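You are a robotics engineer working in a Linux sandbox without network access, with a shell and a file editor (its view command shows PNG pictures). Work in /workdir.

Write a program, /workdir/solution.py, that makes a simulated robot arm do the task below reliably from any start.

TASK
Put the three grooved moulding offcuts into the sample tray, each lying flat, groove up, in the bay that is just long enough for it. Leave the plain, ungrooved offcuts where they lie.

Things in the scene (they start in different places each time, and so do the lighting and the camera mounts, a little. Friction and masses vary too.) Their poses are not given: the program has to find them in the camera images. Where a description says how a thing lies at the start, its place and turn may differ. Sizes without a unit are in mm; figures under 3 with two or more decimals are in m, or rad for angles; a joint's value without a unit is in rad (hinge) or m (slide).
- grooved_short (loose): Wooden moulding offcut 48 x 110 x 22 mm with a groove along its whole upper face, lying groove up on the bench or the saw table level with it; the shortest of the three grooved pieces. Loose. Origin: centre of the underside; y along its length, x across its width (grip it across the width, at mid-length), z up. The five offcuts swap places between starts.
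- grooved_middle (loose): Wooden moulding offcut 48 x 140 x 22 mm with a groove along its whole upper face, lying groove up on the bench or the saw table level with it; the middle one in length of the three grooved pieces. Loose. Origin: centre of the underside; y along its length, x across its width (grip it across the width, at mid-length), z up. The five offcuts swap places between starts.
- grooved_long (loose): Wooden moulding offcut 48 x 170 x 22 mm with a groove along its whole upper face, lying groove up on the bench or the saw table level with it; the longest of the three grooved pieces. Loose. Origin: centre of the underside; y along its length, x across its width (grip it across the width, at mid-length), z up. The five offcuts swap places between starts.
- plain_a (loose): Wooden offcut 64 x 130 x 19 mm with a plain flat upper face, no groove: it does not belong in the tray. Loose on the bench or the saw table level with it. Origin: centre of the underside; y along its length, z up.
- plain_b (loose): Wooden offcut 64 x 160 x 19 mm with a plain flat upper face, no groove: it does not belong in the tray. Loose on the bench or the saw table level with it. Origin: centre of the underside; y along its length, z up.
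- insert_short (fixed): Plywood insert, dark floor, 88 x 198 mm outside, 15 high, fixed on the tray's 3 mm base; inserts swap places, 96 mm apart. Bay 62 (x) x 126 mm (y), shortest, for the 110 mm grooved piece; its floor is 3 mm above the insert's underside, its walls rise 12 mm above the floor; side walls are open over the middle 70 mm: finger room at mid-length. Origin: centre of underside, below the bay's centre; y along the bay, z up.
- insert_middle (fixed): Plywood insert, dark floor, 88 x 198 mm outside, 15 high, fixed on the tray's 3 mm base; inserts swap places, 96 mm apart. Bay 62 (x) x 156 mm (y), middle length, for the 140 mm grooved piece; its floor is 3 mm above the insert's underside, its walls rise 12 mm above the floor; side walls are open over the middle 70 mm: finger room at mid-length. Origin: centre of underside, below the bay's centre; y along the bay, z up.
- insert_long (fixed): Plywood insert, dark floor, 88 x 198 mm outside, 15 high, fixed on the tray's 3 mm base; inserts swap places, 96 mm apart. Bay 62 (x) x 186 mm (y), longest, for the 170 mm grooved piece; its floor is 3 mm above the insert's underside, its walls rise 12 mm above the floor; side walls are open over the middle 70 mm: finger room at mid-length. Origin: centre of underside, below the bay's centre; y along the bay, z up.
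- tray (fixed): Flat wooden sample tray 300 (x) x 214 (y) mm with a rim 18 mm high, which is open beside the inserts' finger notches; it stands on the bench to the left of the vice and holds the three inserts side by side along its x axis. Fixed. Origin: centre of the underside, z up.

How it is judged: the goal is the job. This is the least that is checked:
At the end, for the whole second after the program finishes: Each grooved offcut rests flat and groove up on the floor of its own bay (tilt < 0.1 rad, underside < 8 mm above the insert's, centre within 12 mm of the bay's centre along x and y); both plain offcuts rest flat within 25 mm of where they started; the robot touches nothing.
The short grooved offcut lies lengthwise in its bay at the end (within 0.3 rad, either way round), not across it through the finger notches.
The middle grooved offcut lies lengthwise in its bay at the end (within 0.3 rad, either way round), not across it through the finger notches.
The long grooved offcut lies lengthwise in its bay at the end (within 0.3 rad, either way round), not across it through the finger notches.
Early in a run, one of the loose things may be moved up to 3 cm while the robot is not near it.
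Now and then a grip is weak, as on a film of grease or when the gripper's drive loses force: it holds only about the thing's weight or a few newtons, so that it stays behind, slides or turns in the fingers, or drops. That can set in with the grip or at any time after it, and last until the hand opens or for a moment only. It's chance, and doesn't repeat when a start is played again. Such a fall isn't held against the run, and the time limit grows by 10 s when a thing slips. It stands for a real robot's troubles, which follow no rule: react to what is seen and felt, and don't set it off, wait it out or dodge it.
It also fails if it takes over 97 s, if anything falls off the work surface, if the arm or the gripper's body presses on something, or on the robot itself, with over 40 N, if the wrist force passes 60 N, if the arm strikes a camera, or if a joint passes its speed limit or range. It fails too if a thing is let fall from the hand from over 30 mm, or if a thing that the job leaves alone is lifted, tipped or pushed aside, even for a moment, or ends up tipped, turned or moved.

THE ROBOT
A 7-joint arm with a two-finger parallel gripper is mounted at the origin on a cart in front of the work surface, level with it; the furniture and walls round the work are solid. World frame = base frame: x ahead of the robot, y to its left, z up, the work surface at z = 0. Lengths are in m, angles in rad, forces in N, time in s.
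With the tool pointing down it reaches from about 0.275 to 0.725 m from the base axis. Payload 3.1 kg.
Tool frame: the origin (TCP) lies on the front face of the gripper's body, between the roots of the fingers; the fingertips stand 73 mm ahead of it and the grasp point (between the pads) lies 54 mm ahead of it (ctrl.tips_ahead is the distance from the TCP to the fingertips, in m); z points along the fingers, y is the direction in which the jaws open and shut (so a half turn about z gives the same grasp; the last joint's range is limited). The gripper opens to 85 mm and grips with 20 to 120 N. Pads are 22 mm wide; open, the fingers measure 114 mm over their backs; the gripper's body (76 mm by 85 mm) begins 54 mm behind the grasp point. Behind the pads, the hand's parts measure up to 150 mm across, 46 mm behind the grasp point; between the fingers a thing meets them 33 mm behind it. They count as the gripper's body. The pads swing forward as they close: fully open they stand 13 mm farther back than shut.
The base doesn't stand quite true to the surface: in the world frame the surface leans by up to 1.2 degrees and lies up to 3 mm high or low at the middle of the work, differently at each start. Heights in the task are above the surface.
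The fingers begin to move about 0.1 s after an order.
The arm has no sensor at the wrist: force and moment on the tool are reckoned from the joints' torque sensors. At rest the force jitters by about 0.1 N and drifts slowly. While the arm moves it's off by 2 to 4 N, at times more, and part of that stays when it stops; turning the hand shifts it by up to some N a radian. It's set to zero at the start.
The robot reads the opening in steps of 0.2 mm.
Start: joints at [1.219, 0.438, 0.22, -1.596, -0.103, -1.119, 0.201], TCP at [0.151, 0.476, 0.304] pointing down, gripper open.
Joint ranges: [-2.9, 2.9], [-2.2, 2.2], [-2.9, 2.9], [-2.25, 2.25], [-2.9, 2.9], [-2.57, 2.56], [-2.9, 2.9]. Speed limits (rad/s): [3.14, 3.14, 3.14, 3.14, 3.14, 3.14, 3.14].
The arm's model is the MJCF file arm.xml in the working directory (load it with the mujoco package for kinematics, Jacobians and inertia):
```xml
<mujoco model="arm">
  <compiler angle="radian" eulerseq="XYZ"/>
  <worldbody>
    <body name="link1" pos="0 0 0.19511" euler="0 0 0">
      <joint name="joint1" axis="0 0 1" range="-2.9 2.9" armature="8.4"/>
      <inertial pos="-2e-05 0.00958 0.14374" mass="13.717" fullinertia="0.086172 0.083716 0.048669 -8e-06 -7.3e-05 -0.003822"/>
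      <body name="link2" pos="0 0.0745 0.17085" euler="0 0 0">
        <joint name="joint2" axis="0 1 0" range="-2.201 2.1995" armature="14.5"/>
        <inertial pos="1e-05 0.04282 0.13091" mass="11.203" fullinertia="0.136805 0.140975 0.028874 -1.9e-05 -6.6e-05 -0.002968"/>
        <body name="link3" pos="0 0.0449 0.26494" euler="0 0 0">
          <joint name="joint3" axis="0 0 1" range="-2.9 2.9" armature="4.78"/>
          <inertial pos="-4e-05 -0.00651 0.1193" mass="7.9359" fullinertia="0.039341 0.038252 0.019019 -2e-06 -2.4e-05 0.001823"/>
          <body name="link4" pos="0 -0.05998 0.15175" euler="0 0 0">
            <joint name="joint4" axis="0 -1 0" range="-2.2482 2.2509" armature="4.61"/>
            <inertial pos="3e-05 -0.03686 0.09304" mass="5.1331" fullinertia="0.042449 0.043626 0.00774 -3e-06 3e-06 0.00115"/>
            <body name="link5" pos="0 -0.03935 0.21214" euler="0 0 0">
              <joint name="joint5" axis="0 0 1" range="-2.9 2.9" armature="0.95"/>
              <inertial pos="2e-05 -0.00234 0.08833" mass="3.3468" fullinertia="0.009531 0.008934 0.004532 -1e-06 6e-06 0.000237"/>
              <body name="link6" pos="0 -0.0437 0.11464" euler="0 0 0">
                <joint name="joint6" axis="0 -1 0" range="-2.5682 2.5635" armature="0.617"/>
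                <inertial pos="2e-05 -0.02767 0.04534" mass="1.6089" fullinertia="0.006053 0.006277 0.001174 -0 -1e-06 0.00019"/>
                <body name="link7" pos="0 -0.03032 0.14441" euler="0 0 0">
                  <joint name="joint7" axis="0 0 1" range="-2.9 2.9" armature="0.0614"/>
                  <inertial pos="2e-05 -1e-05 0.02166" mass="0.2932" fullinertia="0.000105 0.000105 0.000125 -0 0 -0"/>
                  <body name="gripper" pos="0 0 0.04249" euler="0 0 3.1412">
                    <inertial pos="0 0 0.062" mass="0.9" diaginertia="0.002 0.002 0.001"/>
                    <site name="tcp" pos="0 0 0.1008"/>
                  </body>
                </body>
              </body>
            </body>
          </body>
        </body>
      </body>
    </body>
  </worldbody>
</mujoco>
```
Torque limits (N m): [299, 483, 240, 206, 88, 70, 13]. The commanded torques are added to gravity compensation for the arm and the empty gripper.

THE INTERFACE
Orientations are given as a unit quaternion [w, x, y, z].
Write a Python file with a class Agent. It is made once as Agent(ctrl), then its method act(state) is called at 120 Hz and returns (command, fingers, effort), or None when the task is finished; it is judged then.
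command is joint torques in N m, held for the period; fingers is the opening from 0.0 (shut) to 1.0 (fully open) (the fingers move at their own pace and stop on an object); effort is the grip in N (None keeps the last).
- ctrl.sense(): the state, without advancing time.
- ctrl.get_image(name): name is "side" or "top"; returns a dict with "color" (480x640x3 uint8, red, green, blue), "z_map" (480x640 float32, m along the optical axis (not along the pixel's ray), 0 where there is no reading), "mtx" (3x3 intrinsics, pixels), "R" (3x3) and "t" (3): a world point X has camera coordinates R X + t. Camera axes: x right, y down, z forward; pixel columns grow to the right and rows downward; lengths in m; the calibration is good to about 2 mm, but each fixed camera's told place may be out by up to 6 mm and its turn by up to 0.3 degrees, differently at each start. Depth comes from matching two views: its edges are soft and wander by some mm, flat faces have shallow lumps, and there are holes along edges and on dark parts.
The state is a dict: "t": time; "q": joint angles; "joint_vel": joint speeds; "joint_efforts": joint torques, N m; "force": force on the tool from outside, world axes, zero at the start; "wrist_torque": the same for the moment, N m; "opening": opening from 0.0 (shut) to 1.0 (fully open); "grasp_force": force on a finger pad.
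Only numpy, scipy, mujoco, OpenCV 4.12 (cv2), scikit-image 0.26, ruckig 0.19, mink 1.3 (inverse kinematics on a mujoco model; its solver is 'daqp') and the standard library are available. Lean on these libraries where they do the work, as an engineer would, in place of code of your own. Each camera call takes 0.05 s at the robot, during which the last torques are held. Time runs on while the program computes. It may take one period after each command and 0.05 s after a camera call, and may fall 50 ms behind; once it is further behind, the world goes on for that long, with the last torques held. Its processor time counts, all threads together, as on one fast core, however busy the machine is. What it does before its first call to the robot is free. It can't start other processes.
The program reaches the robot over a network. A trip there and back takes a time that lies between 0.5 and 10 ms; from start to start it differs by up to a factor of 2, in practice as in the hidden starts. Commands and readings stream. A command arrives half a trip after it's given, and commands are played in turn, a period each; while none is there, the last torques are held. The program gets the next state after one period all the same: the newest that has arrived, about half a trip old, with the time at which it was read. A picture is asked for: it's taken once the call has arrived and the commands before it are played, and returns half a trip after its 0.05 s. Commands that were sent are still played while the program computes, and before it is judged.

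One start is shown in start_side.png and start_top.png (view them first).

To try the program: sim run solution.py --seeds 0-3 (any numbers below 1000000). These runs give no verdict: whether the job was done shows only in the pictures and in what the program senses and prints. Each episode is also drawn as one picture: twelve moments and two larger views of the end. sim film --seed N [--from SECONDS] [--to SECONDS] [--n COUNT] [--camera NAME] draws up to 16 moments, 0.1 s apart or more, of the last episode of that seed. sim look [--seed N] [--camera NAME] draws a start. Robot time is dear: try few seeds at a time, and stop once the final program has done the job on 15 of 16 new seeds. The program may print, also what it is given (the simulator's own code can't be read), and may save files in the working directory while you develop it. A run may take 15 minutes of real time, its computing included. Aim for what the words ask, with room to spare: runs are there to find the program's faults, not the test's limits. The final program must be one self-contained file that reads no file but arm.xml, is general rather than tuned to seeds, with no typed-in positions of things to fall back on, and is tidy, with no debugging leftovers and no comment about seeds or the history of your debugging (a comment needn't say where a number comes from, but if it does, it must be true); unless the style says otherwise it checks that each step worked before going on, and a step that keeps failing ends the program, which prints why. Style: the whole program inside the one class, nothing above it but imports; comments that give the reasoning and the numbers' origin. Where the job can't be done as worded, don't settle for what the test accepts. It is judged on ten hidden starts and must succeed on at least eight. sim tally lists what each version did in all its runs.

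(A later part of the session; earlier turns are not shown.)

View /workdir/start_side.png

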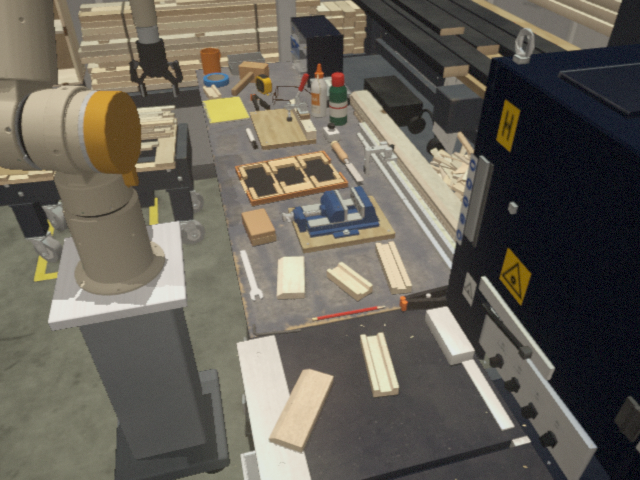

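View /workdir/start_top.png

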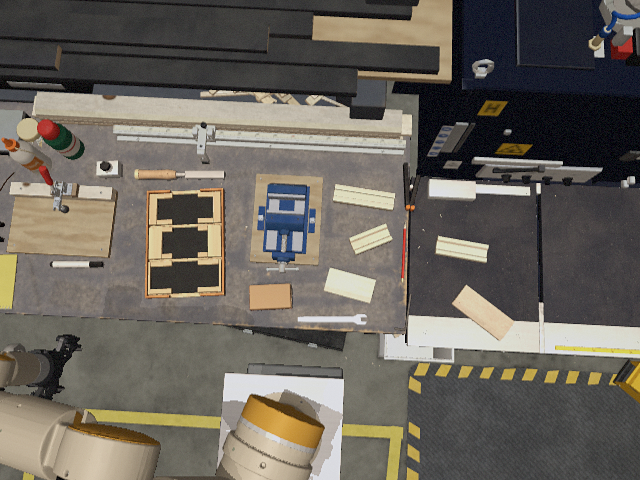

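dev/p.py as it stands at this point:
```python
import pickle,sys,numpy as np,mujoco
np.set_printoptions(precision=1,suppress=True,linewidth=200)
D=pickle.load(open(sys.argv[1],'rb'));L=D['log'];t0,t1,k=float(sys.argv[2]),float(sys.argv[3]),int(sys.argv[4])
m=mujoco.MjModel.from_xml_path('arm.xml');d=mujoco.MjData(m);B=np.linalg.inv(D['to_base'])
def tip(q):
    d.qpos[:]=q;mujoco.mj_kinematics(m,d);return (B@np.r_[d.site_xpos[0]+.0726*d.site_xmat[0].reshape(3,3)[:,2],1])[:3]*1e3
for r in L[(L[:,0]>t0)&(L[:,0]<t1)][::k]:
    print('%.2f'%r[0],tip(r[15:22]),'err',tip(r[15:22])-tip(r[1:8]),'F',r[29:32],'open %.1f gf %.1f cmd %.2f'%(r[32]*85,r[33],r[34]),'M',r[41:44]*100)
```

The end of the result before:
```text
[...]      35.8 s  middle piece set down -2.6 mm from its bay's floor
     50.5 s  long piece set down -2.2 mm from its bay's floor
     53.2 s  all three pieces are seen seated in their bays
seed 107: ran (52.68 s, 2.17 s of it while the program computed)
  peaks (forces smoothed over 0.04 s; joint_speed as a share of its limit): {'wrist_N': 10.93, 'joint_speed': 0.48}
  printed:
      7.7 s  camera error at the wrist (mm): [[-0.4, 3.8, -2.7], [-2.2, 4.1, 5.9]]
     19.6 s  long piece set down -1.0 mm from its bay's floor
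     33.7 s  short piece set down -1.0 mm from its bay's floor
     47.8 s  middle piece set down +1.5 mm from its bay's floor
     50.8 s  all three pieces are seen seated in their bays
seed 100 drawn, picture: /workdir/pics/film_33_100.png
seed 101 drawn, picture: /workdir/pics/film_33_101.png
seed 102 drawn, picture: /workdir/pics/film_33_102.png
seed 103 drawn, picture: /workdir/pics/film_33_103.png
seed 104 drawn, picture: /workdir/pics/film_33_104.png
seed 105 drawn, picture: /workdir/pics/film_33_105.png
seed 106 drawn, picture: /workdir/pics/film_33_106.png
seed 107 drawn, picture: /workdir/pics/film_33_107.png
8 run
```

```bash
cd /workdir; sim run solution.py --seeds 108-115; sim film --seed 103 --from 31 --to 35.5 --n 12 --camera side; python3 - <<'E'
import cv2,glob,os,numpy as np
t=[]
for s in range(100,116):
    f=max(glob.glob(f'pics/film_*_{s}.png'),key=os.path.getmtime);a=cv2.imread(f)
    c=cv2.resize(a[675+135:675+345,90:510],None,fx=1.15,fy=1.15,interpolation=cv2.INTER_CUBIC);cv2.putText(c,str(s),(5,20),0,.7,(0,255,255),2);t.append(c)
cv2.imwrite('dev/a.png',np.vstack([np.hstack(t[k:k+4]) for k in range(0,16,4)]))
f=max(glob.glob('pics/part_*_103.png'),key=os.path.getmtime);a=cv2.imread(f);h,w=225,300
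t=[cv2.resize(a[i*h+45:i*h+115,j*w+95:j*w+185],(450,350),interpolation=cv2.INTER_CUBIC) for i in range(3) for j in range(4)]
cv2.imwrite('dev/b.png',np.vstack([np.hstack(t[k:k+4]) for k in (0,4,8)]))
E
```

View /workdir/dev/a.png

View /workdir/dev/b.png

```text
seed 108: ran (54.17 s, 2.39 s of it while the program computed)
  peaks (forces smoothed over 0.04 s; joint_speed as a share of its limit): {'wrist_N': 12.25, 'joint_speed': 0.48}
  printed:
      7.7 s  camera error at the wrist (mm): [[-0.6, 4.5, -1.6], [-0.9, 4.6, 0.8]]
     20.1 s  short piece set down +0.5 mm from its bay's floor
     35.0 s  long piece set down +0.9 mm from its bay's floor
     49.4 s  middle piece set down +0.4 mm from its bay's floor
     52.2 s  all three pieces are seen seated in their bays
seed 109: ran (52.97 s, 2.52 s of it while the program computed)
  peaks (forces smoothed over 0.04 s; joint_speed as a share of its limit): {'wrist_N': 11.62, 'joint_speed': 0.48}
  printed:
      7.8 s  camera error at the wrist (mm): [[2.0, 9.7, 2.6], [2.2, 7.6, 7.9]]
     18.9 s  middle piece set down +0.3 mm from its bay's floor
     33.2 s  short piece set down -0.1 mm from its bay's floor
     48.0 s  long piece set down +0.4 mm from its bay's floor
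     50.9 s  all three pieces are seen seated in their bays
seed 110: ran (53.31 s, 2.17 s of it while the program computed)
  peaks (forces smoothed over 0.04 s; joint_speed as a share of its limit): {'wrist_N': 11.58, 'joint_speed': 0.48}
  printed:
      7.7 s  camera error at the wrist (mm): [[9.1, 1.0, 1.4], [9.4, 0.6, 3.0]]
     19.0 s  long piece set down +0.8 mm from its bay's floor
     33.0 s  short piece set down +2.3 mm from its bay's floor
     48.4 s  middle piece set down +0.8 mm from its bay's floor
     51.3 s  all three pieces are seen seated in their bays
seed 111: ran (54.53 s, 2.15 s of it while the program computed)
  peaks (forces smoothed over 0.04 s; joint_speed as a share of its limit): {'wrist_N': 12.53, 'joint_speed': 0.48}
  printed:
      7.7 s  camera error at the wrist (mm): [[1.1, 4.8, -3.2], [-1.8, 6.7, 0.7]]
     19.2 s  long piece set down -0.3 mm from its bay's floor
     34.5 s  middle piece set down -5.1 mm from its bay's floor
     49.6 s  short piece set down -0.3 mm from its bay's floor
     52.6 s  all three pieces are seen seated in their bays
seed 112: ran (55.7 s, 2.4 s of it while the program computed)
  peaks (forces smoothed over 0.04 s; joint_speed as a share of its limit): {'wrist_N': 9.73, 'joint_speed': 0.48}
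  printed:
      7.6 s  camera error at the wrist (mm): [[-0.1, -8.2, -10.4], [0.0, -5.1, -7.5]]
     20.6 s  short piece set down -1.6 mm from its bay's floor
     35.4 s  middle piece set down -1.3 mm from its bay's floor
     51.1 s  long piece set down -0.8 mm from its bay's floor
     53.8 s  all three pieces are seen seated in their bays
seed 113: ran (55.87 s, 2.42 s of it while the program computed)
  peaks (forces smoothed over 0.04 s; joint_speed as a share of its limit): {'wrist_N': 10.84, 'joint_speed': 0.48}
  printed:
      7.8 s  camera error at the wrist (mm): [[-5.8, -2.5, 1.4], [-8.0, -2.9, 2.5]]
     20.4 s  long piece set down -0.6 mm from its bay's floor
     36.8 s  short piece set down -0.5 mm from its bay's floor
     51.0 s  middle piece set down -0.5 mm from its bay's floor
     53.9 s  all three pieces are seen seated in their bays
seed 114: ran (56.46 s, 2.67 s of it while the program computed)
  peaks (forces smoothed over 0.04 s; joint_speed as a share of its limit): {'wrist_N': 19.25, 'joint_speed': 0.48}
  printed:
      7.7 s  camera error at the wrist (mm): [[7.4, 5.2, 3.0], [8.2, 5.4, -1.2]]
     19.7 s  middle piece set down -2.2 mm from its bay's floor
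     34.1 s  short piece set down +2.7 mm from its bay's floor
     50.9 s  long piece set down +0.8 mm from its bay's floor
     54.4 s  all three pieces are seen seated in their bays
seed 115: ran (63.93 s, 3.03 s of it while the program computed)
  peaks (forces smoothed over 0.04 s; joint_speed as a share of its limit): {'wrist_N': 15.53, 'joint_speed': 0.48}
  printed:
      7.7 s  camera error at the wrist (mm): [[3.2, 1.2, -2.7], [1.1, 1.9, 1.4]]
     15.2 s  the short piece slipped or met something on the way
     30.4 s  short piece set down -1.5 mm from its bay's floor
     44.1 s  long piece set down +0.8 mm from its bay's floor
     58.5 s  middle piece set down +3.0 mm from its bay's floor
     62.1 s  all three pieces are seen seated in their bays
seed 108 drawn, picture: /workdir/pics/film_41_108.png
seed 109 drawn, picture: /workdir/pics/film_41_109.png
seed 110 drawn, picture: /workdir/pics/film_41_110.png
seed 111 drawn, picture: /workdir/pics/film_41_111.png
seed 112 drawn, picture: /workdir/pics/film_41_112.png
seed 113 drawn, picture: /workdir/pics/film_41_113.png
seed 114 drawn, picture: /workdir/pics/film_41_114.png
seed 115 drawn, picture: /workdir/pics/film_41_115.png
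8 run
picture: /workdir/pics/part_3_103.png
```

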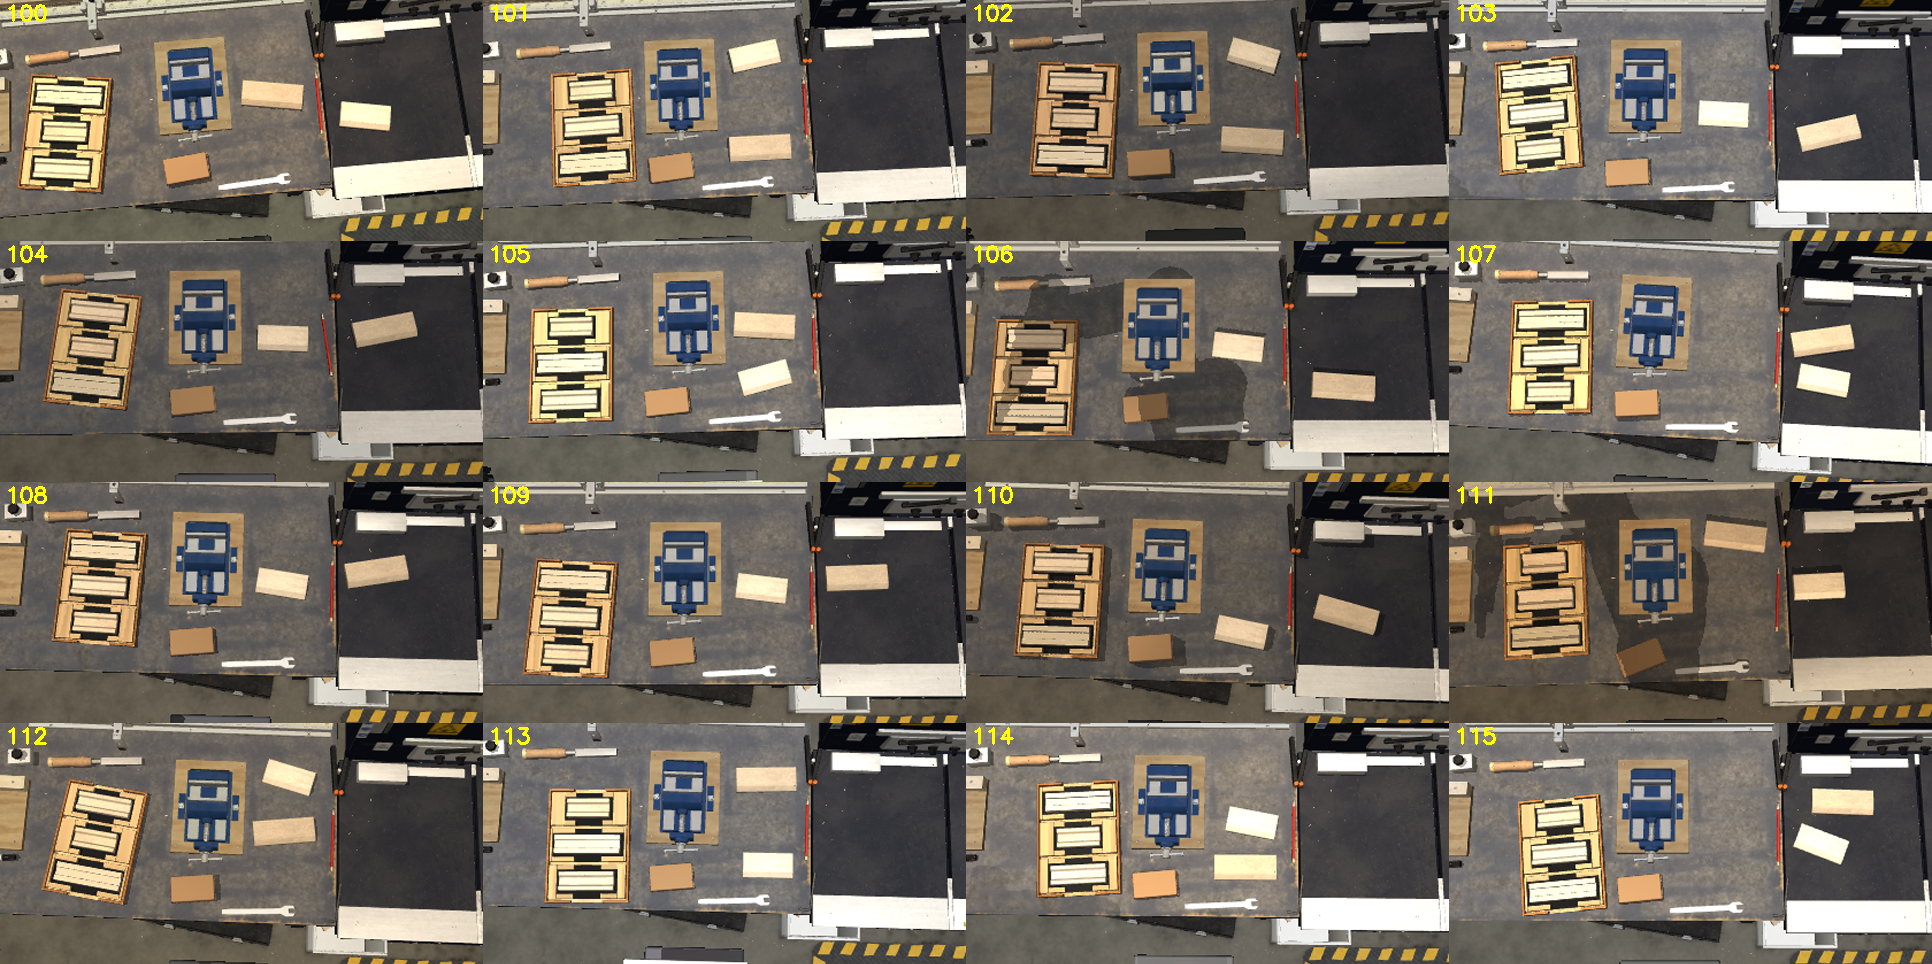

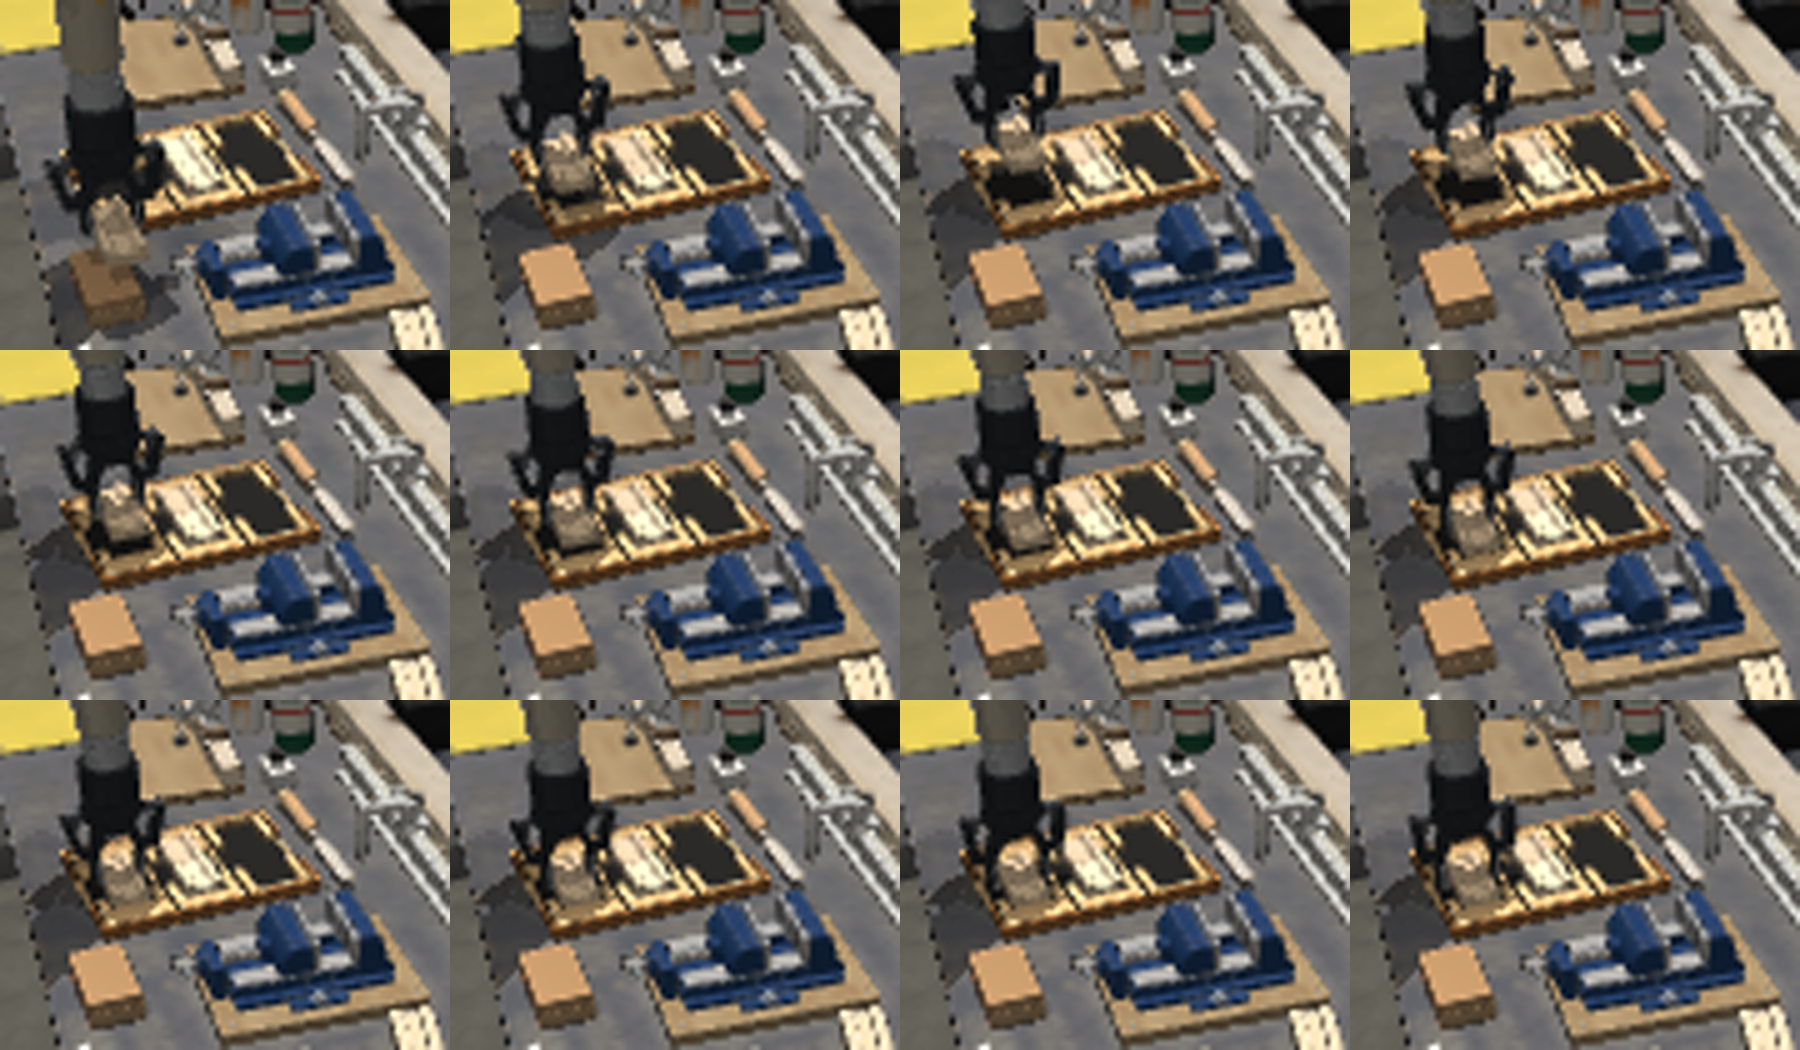

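```bash
cd /workdir; sim film --seed 115 --from 12.5 --to 17 --n 12 --camera side; python3 - <<'E'
import cv2,glob,os,numpy as np
t=[]
for s in range(100,116):
    f=max(glob.glob(f'pics/film_*_{s}.png'),key=os.path.getmtime);a=cv2.imread(f)
    x,y=a[:225,:300],a[450:675,900:1200];d=np.clip(cv2.absdiff(x,y).max(2,keepdims=True)*4.,0,255)/255
    o=(y*(1-d)+np.array([0,0,255])*d).astype('u1')
    c=cv2.resize(o[55:220,90:240],None,fx=2.8,fy=2.8,interpolation=cv2.INTER_CUBIC);cv2.putText(c,str(s),(5,20),0,.7,(0,255,255),2);t.append(c)
cv2.imwrite('dev/a.png',np.vstack([np.hstack(t[k:k+4]) for k in range(0,16,4)]))
f=max(glob.glob('pics/part_*_115.png'),key=os.path.getmtime);a=cv2.imread(f);h,w=225,300
t=[cv2.resize(a[i*h+60:i*h+165,j*w+85:j*w+220],(450,350),interpolation=cv2.INTER_CUBIC) for i in range(3) for j in range(4)]
cv2.imwrite('dev/b.png',np.vstack([np.hstack(t[k:k+4]) for k in (0,4,8)]))
E
sim tally | tail -20; grep -n "seed\|debug\|open(" solution.py
```

View /workdir/dev/a.png

View /workdir/dev/b.png

```text
picture: /workdir/pics/part_4_115.png
version 1, dev/grab.py: 6 runs, on seeds 0-5; peak wrist force 1 N, highest fall 0 mm, largest shift of a thing to be left alone 0 mm
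version 2, dev/m1.py: 1 runs, on seeds 0; peak wrist force 2 N, highest fall 0 mm, largest shift of a thing to be left alone 0 mm
version 3, dev/w.py: 1 runs, on seeds 0; peak wrist force 1 N, highest fall 0 mm, largest shift of a thing to be left alone 0 mm
version 4, dev/w.py: 1 runs, on seeds 0; peak wrist force 19 N, highest fall 0 mm, largest shift of a thing to be left alone 0 mm
version 5, dev/w.py: 6 runs, on seeds 1-6; peak wrist force 23 N, highest fall 0 mm, largest shift of a thing to be left alone 1 mm
version 6, dev/inj.py: 10 runs, on seeds 7-11; peak wrist force 60 N, highest fall 35 mm, largest shift of a thing to be left alone 12 mm
version 7, solution.py as it stands: 16 runs, on seeds 100-115; peak wrist force 19 N, highest fall 1 mm, largest shift of a thing to be left alone 0 mm
```

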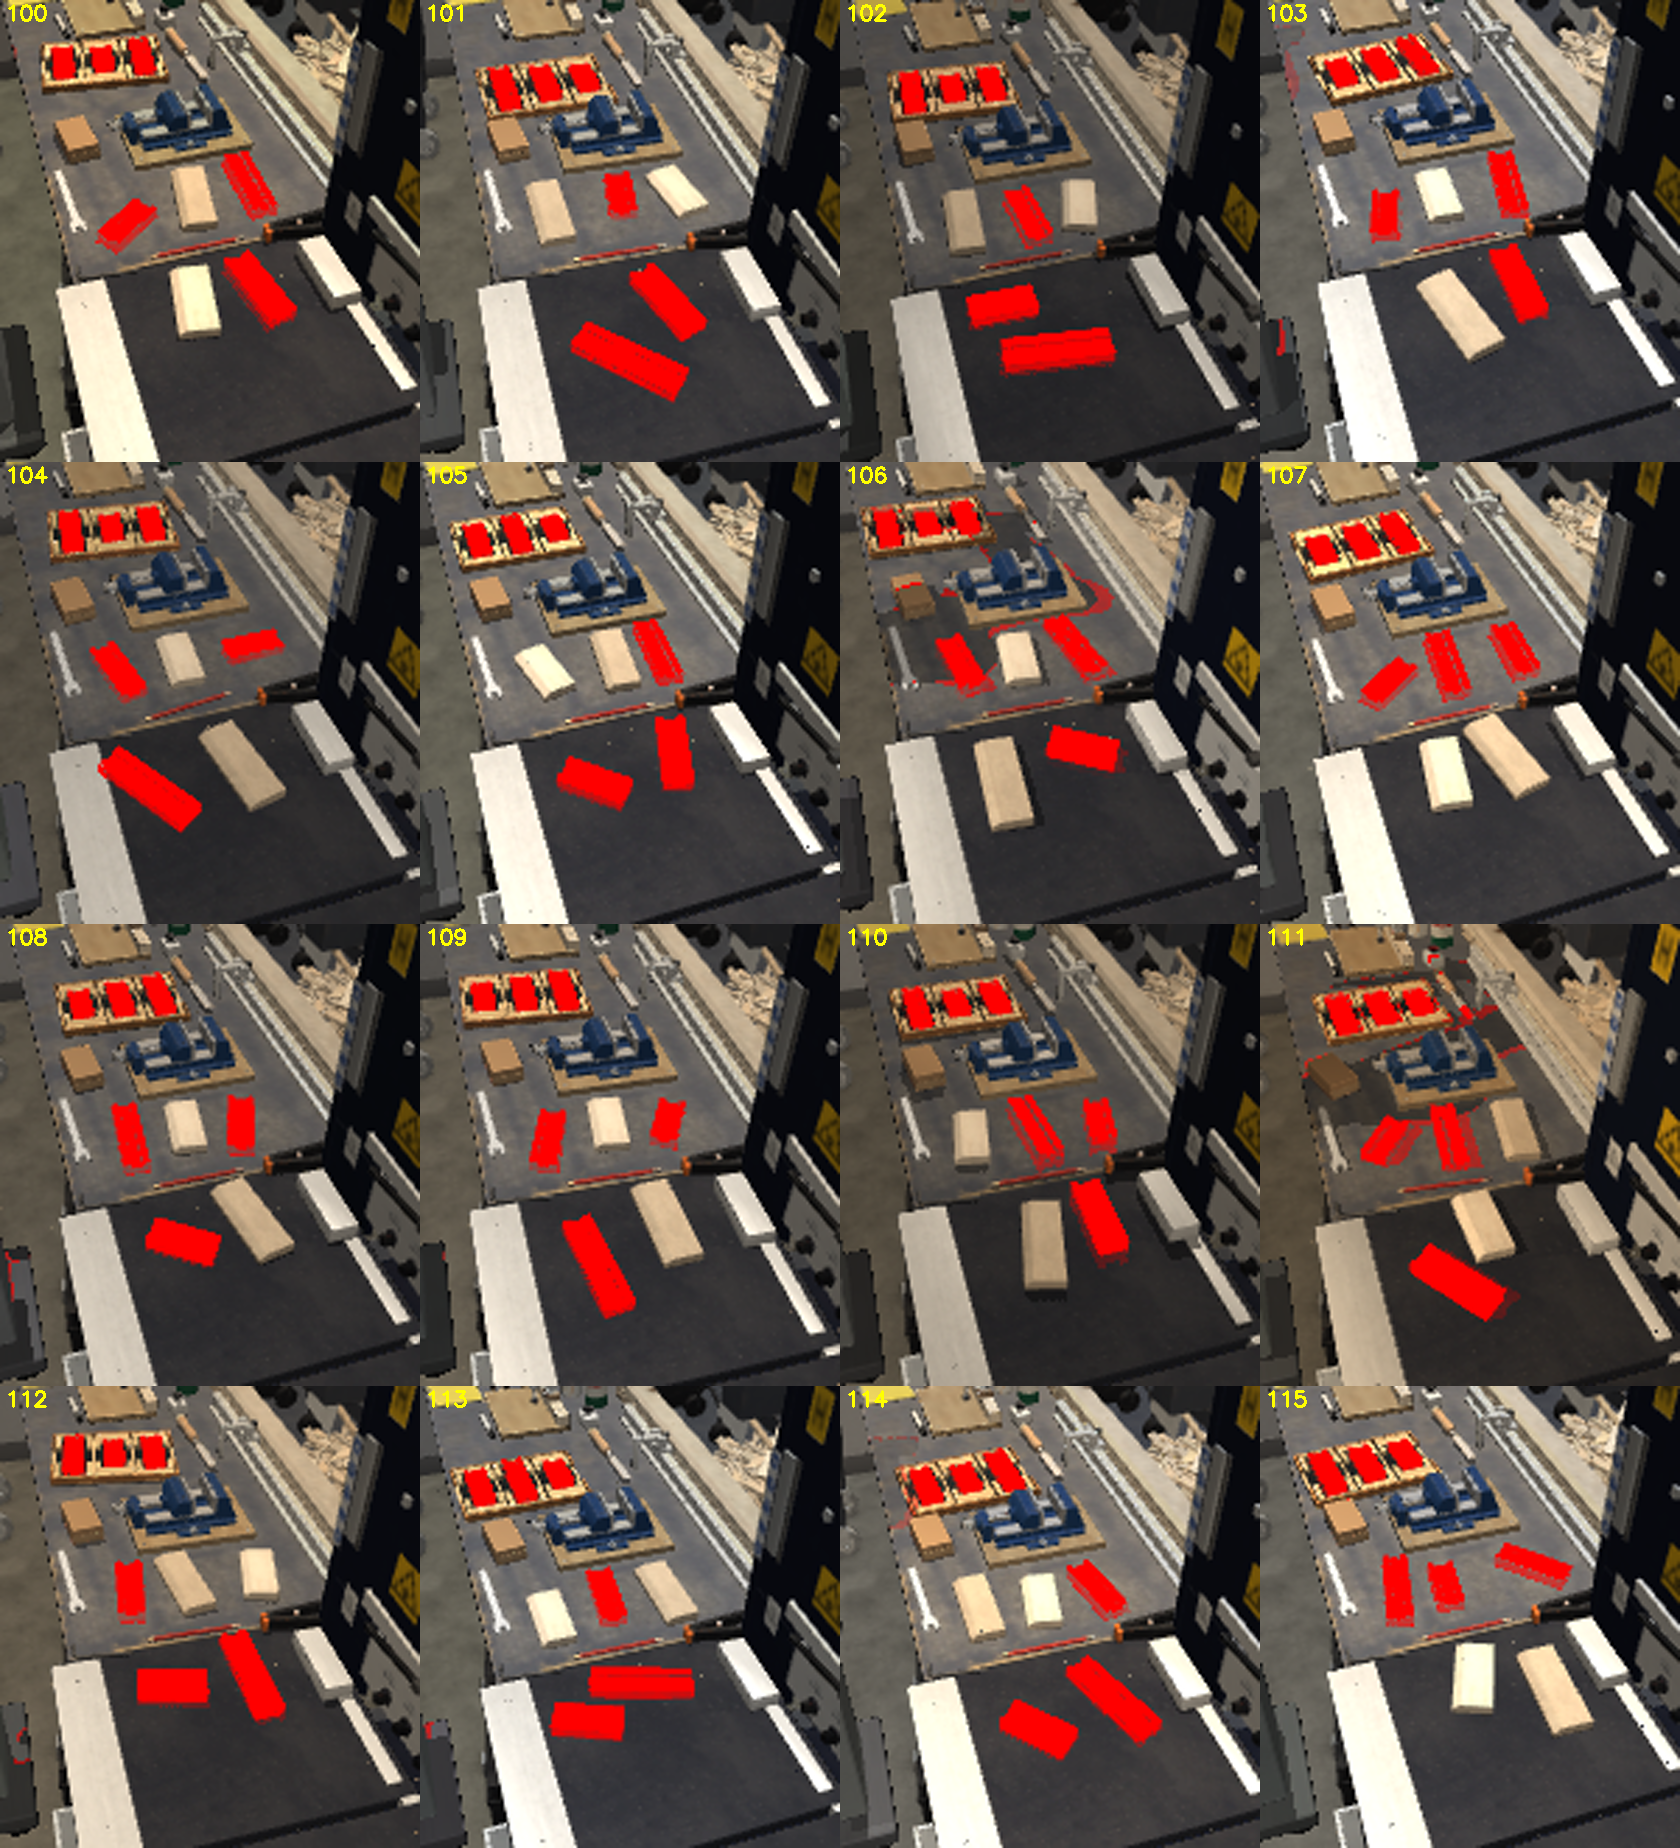

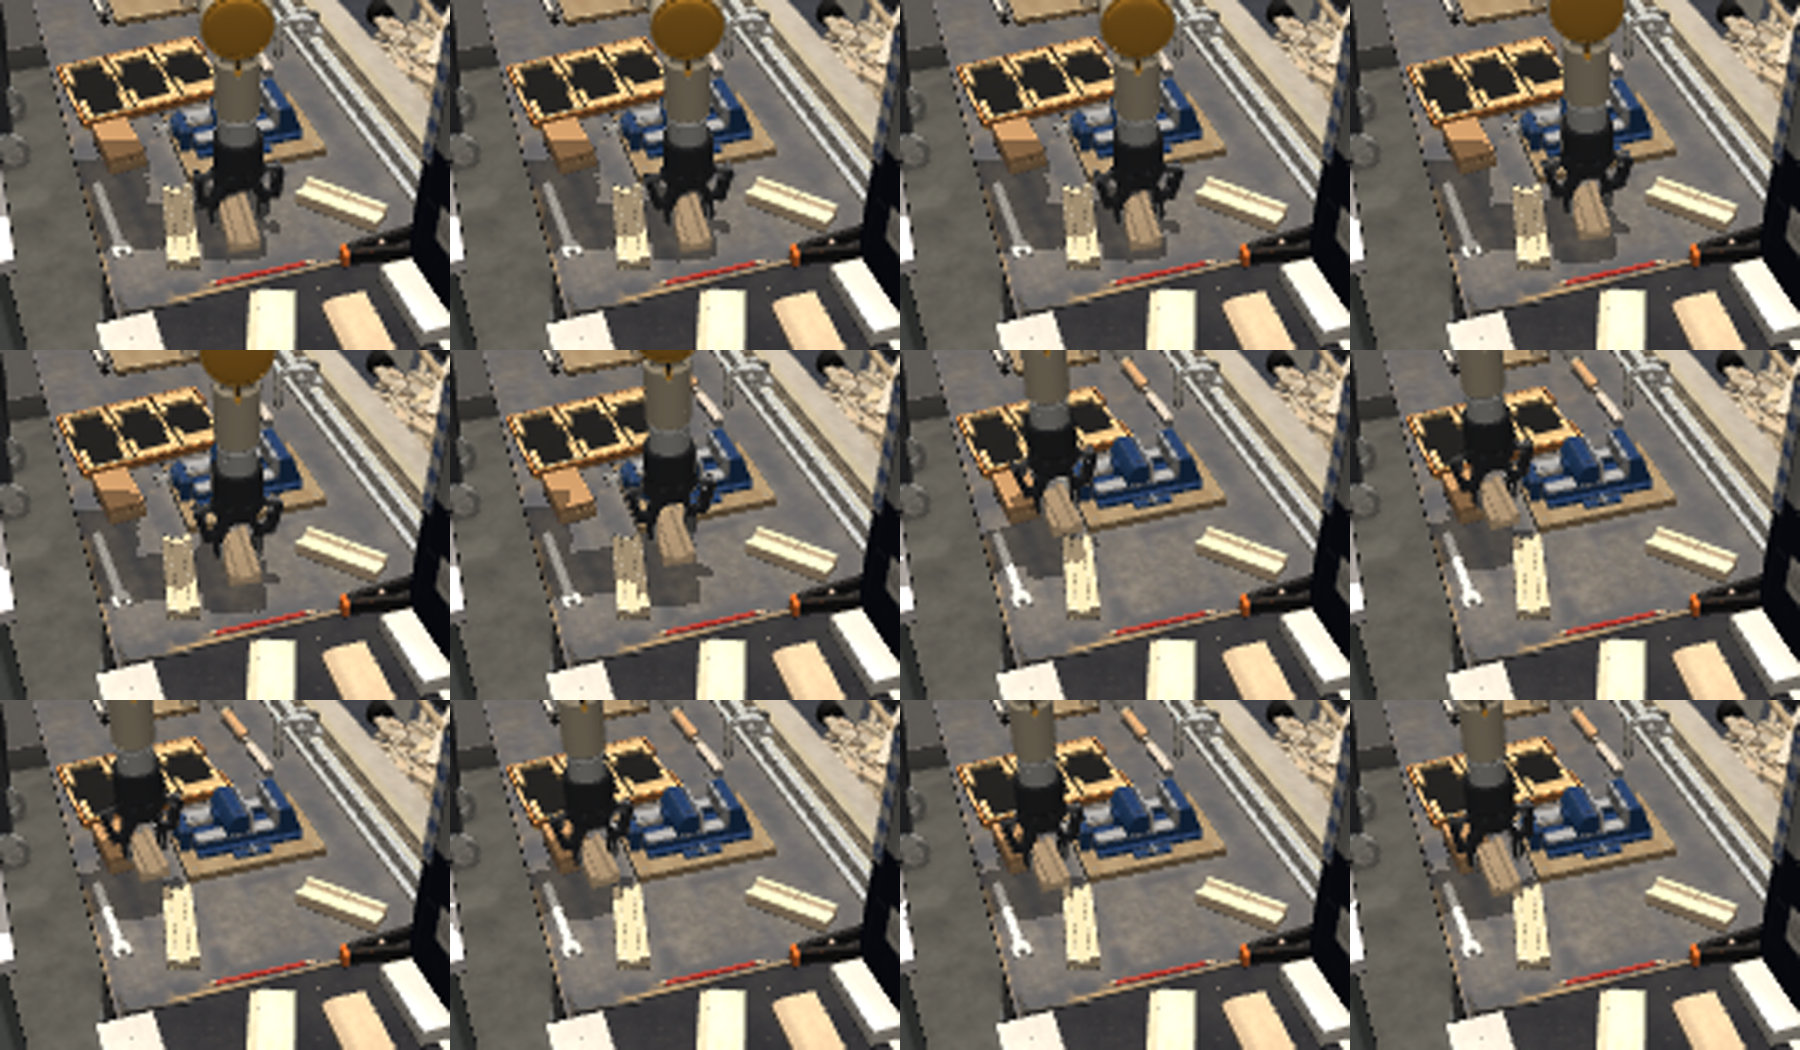

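```bash
cd /workdir; sim run dev/w.py --seeds 115 | tee dev/o.txt | head -12; f=$(grep -o 'dev/r[0-9]*.pkl' dev/o.txt); python3 dev/p.py $f 14.2 15.5 3 | cut -c1-140
```

```text
seed 115: ran (63.51 s, 2.48 s of it while the program computed)
  peaks (forces smoothed over 0.04 s; joint_speed as a share of its limit): {'wrist_N': 16.39, 'joint_speed': 0.48}
  printed:
       look 0.6 middle [ 671.2 -197.3    0. ] short [ 493.8 -200.7    0. ] long [ 405.6 -179.8    0. ]
      7.6 s  camera error at the wrist (mm): [[3.6, 0.9, -4.1], [0.9, 1.5, 2.6]]
       look 7.7 short [ 493.9 -200.7    0. ] long [ 405.4 -180.     0. ] middle [ 665.4 -214.3    0. ]
     15.1 s  the short piece slipped or met something on the way
       look 19.8 middle [ 665.5 -214.5    0. ] long [ 405.4 -179.7    0. ] short [383.5 -54.4  27.9]
     30.2 s  short piece set down -1.5 mm from its bay's floor
       look 33.3 long [ 405.4 -180.     0. ] short BAY [-0.9 -1.3 -0.6] yaw -0.009 middle [ 665.2 -214.3    0. ]
     43.8 s  long piece set down +0.2 mm from its bay's floor
       look 46.7 long BAY [-0.8  0.7  1.6] yaw 0.000 short BAY [-0.7 -1.5 -0.9] yaw -0.006 middle [ 665.6 -214.3    0. ]
14.21 [ 495.5 -204.6   57.4] err [-0.1 -1.8  0.7] F [ 0.3 -0.6 -0.6] open 46.4 gf 57.8 cmd 0.00 M [-3.2 -1.3  3.4]
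14.23 [ 495.4 -204.    59.9] err [ 0.2 -1.7  0.8] F [ 1.  -0.  -0.2] open 46.4 gf 57.8 cmd 0.00 M [ 3.  -7.6 -1.9]
14.26 [ 494.8 -203.3   62.2] err [ 0.4 -1.9  0.9] F [ 1.4 -0.1 -0.2] open 46.4 gf 57.8 cmd 0.00 M [  1.1 -11.6  -2.7]
14.28 [ 493.6 -202.1   64.1] err [ 0.4 -2.2  0.9] F [ 1.9 -1.6 -0.1] open 46.4 gf 57.8 cmd 0.00 M [-11.3 -18.9  -1.7]
14.31 [ 491.6 -200.2   65.6] err [ 0.1 -2.5  1. ] F [ 1.9 -1.7  0.1] open 46.4 gf 57.8 cmd 0.00 M [-11.1 -16.7  -6.7]
14.33 [ 488.9 -197.4   66.5] err [-0.4 -2.4  0.9] F [ 1.5 -2.   0.7] open 46.4 gf 57.8 cmd 0.00 M [-12.9 -14.3  -6.2]
14.36 [ 486.1 -193.8   67. ] err [-0.7 -2.1  0.7] F [ 1.7 -1.3  0.9] open 46.4 gf 57.8 cmd 0.00 M [ -4.7 -14.1  -8.4]
14.38 [ 482.9 -189.5   67.1] err [-0.9 -1.5  0.5] F [ 0.9 -1.4 -0.2] open 46.4 gf 57.8 cmd 0.00 M [-9.5 -9.4 -4.8]
14.41 [ 479.6 -184.9   66.9] err [-1.  -0.9  0.3] F [ 1.1 -1.4 -0.5] open 46.4 gf 57.8 cmd 0.00 M [-9.6 -8.2 -3.8]
14.43 [ 476.2 -180.2   66.8] err [-0.9 -0.6  0.1] F [ 1.4 -0.2 -0.8] open 46.4 gf 57.8 cmd 0.00 M [  3.  -10.9  -7.8]
14.46 [ 472.7 -175.7   66.7] err [-0.8 -0.5  0.1] F [ 1.2 -0.2 -0.9] open 46.4 gf 57.8 cmd 0.00 M [  3.8 -11.3  -5.4]
14.48 [ 469.1 -171.1   66.6] err [-0.7 -0.6  0.1] F [ 0.8 -1.2 -1.3] open 46.4 gf 57.8 cmd 0.00 M [-15.1  -7.3   2.3]
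14.51 [ 465.4 -166.4   66.7] err [-0.6 -0.8  0.2] F [ 0.3 -0.6 -0.3] open 46.4 gf 57.8 cmd 0.00 M [-0.8  2.7  3.1]
14.53 [ 461.5 -161.5   66.8] err [-0.5 -0.9  0.2] F [ 1.6  0.4 -0.1] open 46.4 gf 57.8 cmd 0.00 M [ 10.4 -12.3 -13.7]
14.56 [ 457.5 -156.3   66.9] err [-0.3 -1.   0.3] F [ 1.8  0.8 -0.7] open 46.4 gf 57.8 cmd 0.00 M [ 11.3 -18.  -18.2]
14.58 [ 453.1 -150.7   66.9] err [-0.1 -1.   0.3] F [ 2.2  0.5 -0.4] open 46.4 gf 57.8 cmd 0.00 M [  9.5 -22.5 -19.7]
14.61 [ 448.5 -144.7   66.9] err [-0.1 -0.9  0.3] F [ 1.2  0.7 -0.2] open 46.4 gf 57.8 cmd 0.00 M [ 12.3 -12.9 -12.9]
14.63 [ 443.7 -138.4   66.8] err [-0.  -0.8  0.3] F [ 2.1  0.9 -0.1] open 46.4 gf 57.8 cmd 0.00 M [ 20.3 -21.6 -24.5]
14.66 [ 438.5 -131.8   66.8] err [-0.  -0.7  0.3] F [1.4 0.7 0.4] open 46.4 gf 57.8 cmd 0.00 M [ 24.  -12.1 -17.4]
14.68 [ 433.3 -125.1   66.8] err [-0.1 -0.5  0.3] F [ 1.4 -0.1 -0.4] open 46.4 gf 57.9 cmd 0.00 M [  9.2 -14.7 -13.6]
14.71 [ 427.9 -118.2   66.8] err [-0.1 -0.5  0.3] F [ 1.4 -1.3 -0.9] open 46.4 gf 57.9 cmd 0.00 M [-13.9 -15.8  -6.5]
14.73 [ 422.4 -111.2   66.8] err [-0.1 -0.4  0.3] F [ 0.8 -0.9 -1.1] open 46.4 gf 57.9 cmd 0.00 M [-10.   -7.2  -1.8]
14.76 [ 416.9 -104.2   66.8] err [-0.1 -0.3  0.3] F [ 0.2 -0.6  0.3] open 46.4 gf 57.9 cmd 0.00 M [5.8 3.3 2. ]
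14.78 [411.3 -97.2  66.8] err [-0.1 -0.2  0.2] F [ 0.7 -0.7 -1. ] open 46.4 gf 57.9 cmd 0.00 M [-10.   -6.7  -2.9]
14.81 [405.9 -90.3  66.7] err [-0.1 -0.3  0.2] F [ 0.8 -0.5 -0.5] open 46.4 gf 57.9 cmd 0.00 M [-4.3 -6.1 -5. ]
14.83 [400.7 -83.9  66.8] err [-0.1 -0.7  0.2] F [ -0.2 -27.2  -2.9] open 46.4 gf 58.5 cmd 0.00 M [-816.8  -30.8 -127.8]
14.86 [395.1 -79.2  67.2] err [-0.6 -2.8  0.6] F [-1.1 -2.6  0.1] open 46.4 gf 57.9 cmd 0.00 M [-20.3   3.8 -14.5]
14.88 [390.  -71.7  66.9] err [-1.3 -1.5  0.4] F [-2.8  0.3 -0.2] open 46.4 gf 57.9 cmd 0.00 M [ 5.8 23.  -9.8]
14.91 [386.8 -64.7  66.6] err [-1.   0.4  0.1] F [-1.8  3.9 -1.1] open 46.4 gf 57.9 cmd 0.00 M [32.3 14.4 -8.1]
14.93 [384.9 -59.5  66.6] err [-0.2  1.5  0. ] F [-0.2  5.2 -1.4] open 46.4 gf 57.9 cmd 0.00 M [48.7  0.2 -6.7]
14.96 [383.5 -56.9  66.6] err [0.3 1.1 0. ] F [ 0.6  3.1 -0.3] open 46.4 gf 57.9 cmd 0.00 M [34.9 -0.5 -4.9]
14.98 [382.3 -55.8  66.6] err [0.3 0.3 0. ] F [0.  0.9 0.3] open 46.4 gf 57.9 cmd 0.00 M [13.8  0.3 -8.3]
15.01 [381.6 -55.5  66.5] err [ 0.1 -0.3 -0. ] F [-0.6  0.9  0.2] open 46.4 gf 57.9 cmd 0.00 M [14.8  6.9 -8.3]
15.03 [381.7 -55.8  66.4] err [ 0.2 -0.7 -0.1] F [ 0.1  0.3 -0.2] open 46.4 gf 57.9 cmd 0.00 M [10.3  2.1 -4.4]
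15.06 [382.  -56.3  66.3] err [ 0.5 -1.3 -0.2] F [ 1.9 -0.9 -0.5] open 46.4 gf 57.9 cmd 0.00 M [ -2.8 -15.6  -9.5]
15.08 [381.9 -56.5  66.3] err [ 0.4 -1.4 -0.2] F [ 1.7 -1.2 -0.4] open 46.4 gf 57.9 cmd 0.00 M [ -5.7 -15.  -10.7]
15.11 [381.7 -56.3  66.3] err [ 0.2 -1.2 -0.2] F [ 1.1 -0.6 -0.5] open 46.4 gf 57.9 cmd 0.00 M [ -0.8 -10.7 -10.3]
15.13 [381.6 -55.8  66.3] err [ 0.1 -0.8 -0.2] F [ 0.9  0.1 -0.5] open 46.4 gf 57.9 cmd 0.00 M [ 8.6 -7.1 -9.8]
15.16 [381.6 -55.5  66.3] err [ 0.1 -0.5 -0.2] F [ 1.   0.3 -0.2] open 46.4 gf 57.9 cmd 0.00 M [ 8.4 -8.6 -8.2]
15.18 [381.7 -55.5  66.3] err [ 0.2 -0.4 -0.3] F [ 1.4  0.4 -0.3] open 46.4 gf 57.9 cmd 0.00 M [  9.1 -10.5  -9.2]
15.21 [381.7 -55.7  66.3] err [ 0.2 -0.6 -0.2] F [ 1.5 -0.2  0. ] open 46.4 gf 57.9 cmd 0.00 M [  6.2  -9.9 -10.8]
15.23 [381.6 -55.8  66.3] err [ 0.1 -0.8 -0.2] F [ 1.4 -0.4 -0.2] open 46.4 gf 57.9 cmd 0.00 M [  0.4 -10.3 -10.2]
15.26 [381.6 -55.8  66.3] err [ 0.1 -0.8 -0.2] F [ 1.1 -0.5 -0.5] open 46.4 gf 57.9 cmd 0.00 M [  0.6 -10.1 -10.4]
15.28 [381.6 -55.7  66.3] err [ 0.1 -0.7 -0.2] F [ 1.1 -0.2 -0.5] open 46.4 gf 57.9 cmd 0.00 M [  2.1 -10.7 -10.1]
15.31 [381.7 -55.7  66.4] err [ 0.2 -0.6 -0.1] F [ 1.6 -0.3 -0.2] open 46.4 gf 57.9 cmd 0.00 M [  2.1 -11.8  -9.7]
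15.33 [381.8 -55.7  66.5] err [ 0.3 -0.6 -0. ] F [ 1.4 -0.1 -0.2] open 46.4 gf 57.9 cmd 0.00 M [  7.9 -14.3 -13.7]
15.36 [381.8 -55.7  66.6] err [ 0.4 -0.7  0. ] F [ 1.6  0.  -0. ] open 46.4 gf 57.9 cmd 0.00 M [  7.3 -13.4 -14.8]
15.38 [381.8 -55.7  66.5] err [ 0.3 -0.7 -0. ] F [ 1.7  0.  -0.1] open 46.4 gf 57.9 cmd 0.00 M [  6.3 -15.1 -13.7]
15.41 [381.7 -55.7  66.5] err [ 0.2 -0.7 -0.1] F [ 1.4  0.3 -0.3] open 46.4 gf 57.9 cmd 0.00 M [  6.6 -14.8 -15.5]
15.43 [381.7 -55.7  66.5] err [ 0.2 -0.6 -0.1] F [ 1.6  0.1 -0.4] open 46.4 gf 57.9 cmd 0.00 M [  8.4 -13.6 -13.9]
15.46 [381.8 -55.7  66.5] err [ 0.3 -0.6 -0.1] F [ 1.6  0.2 -0.1] open 46.4 gf 57.9 cmd 0.00 M [  6.5 -15.4 -13.5]
15.48 [381.8 -55.7  66.5] err [ 0.3 -0.7 -0. ] F [ 1.7  0.1 -0.2] open 46.4 gf 57.9 cmd 0.00 M [  7.2 -14.2 -15.2]
```

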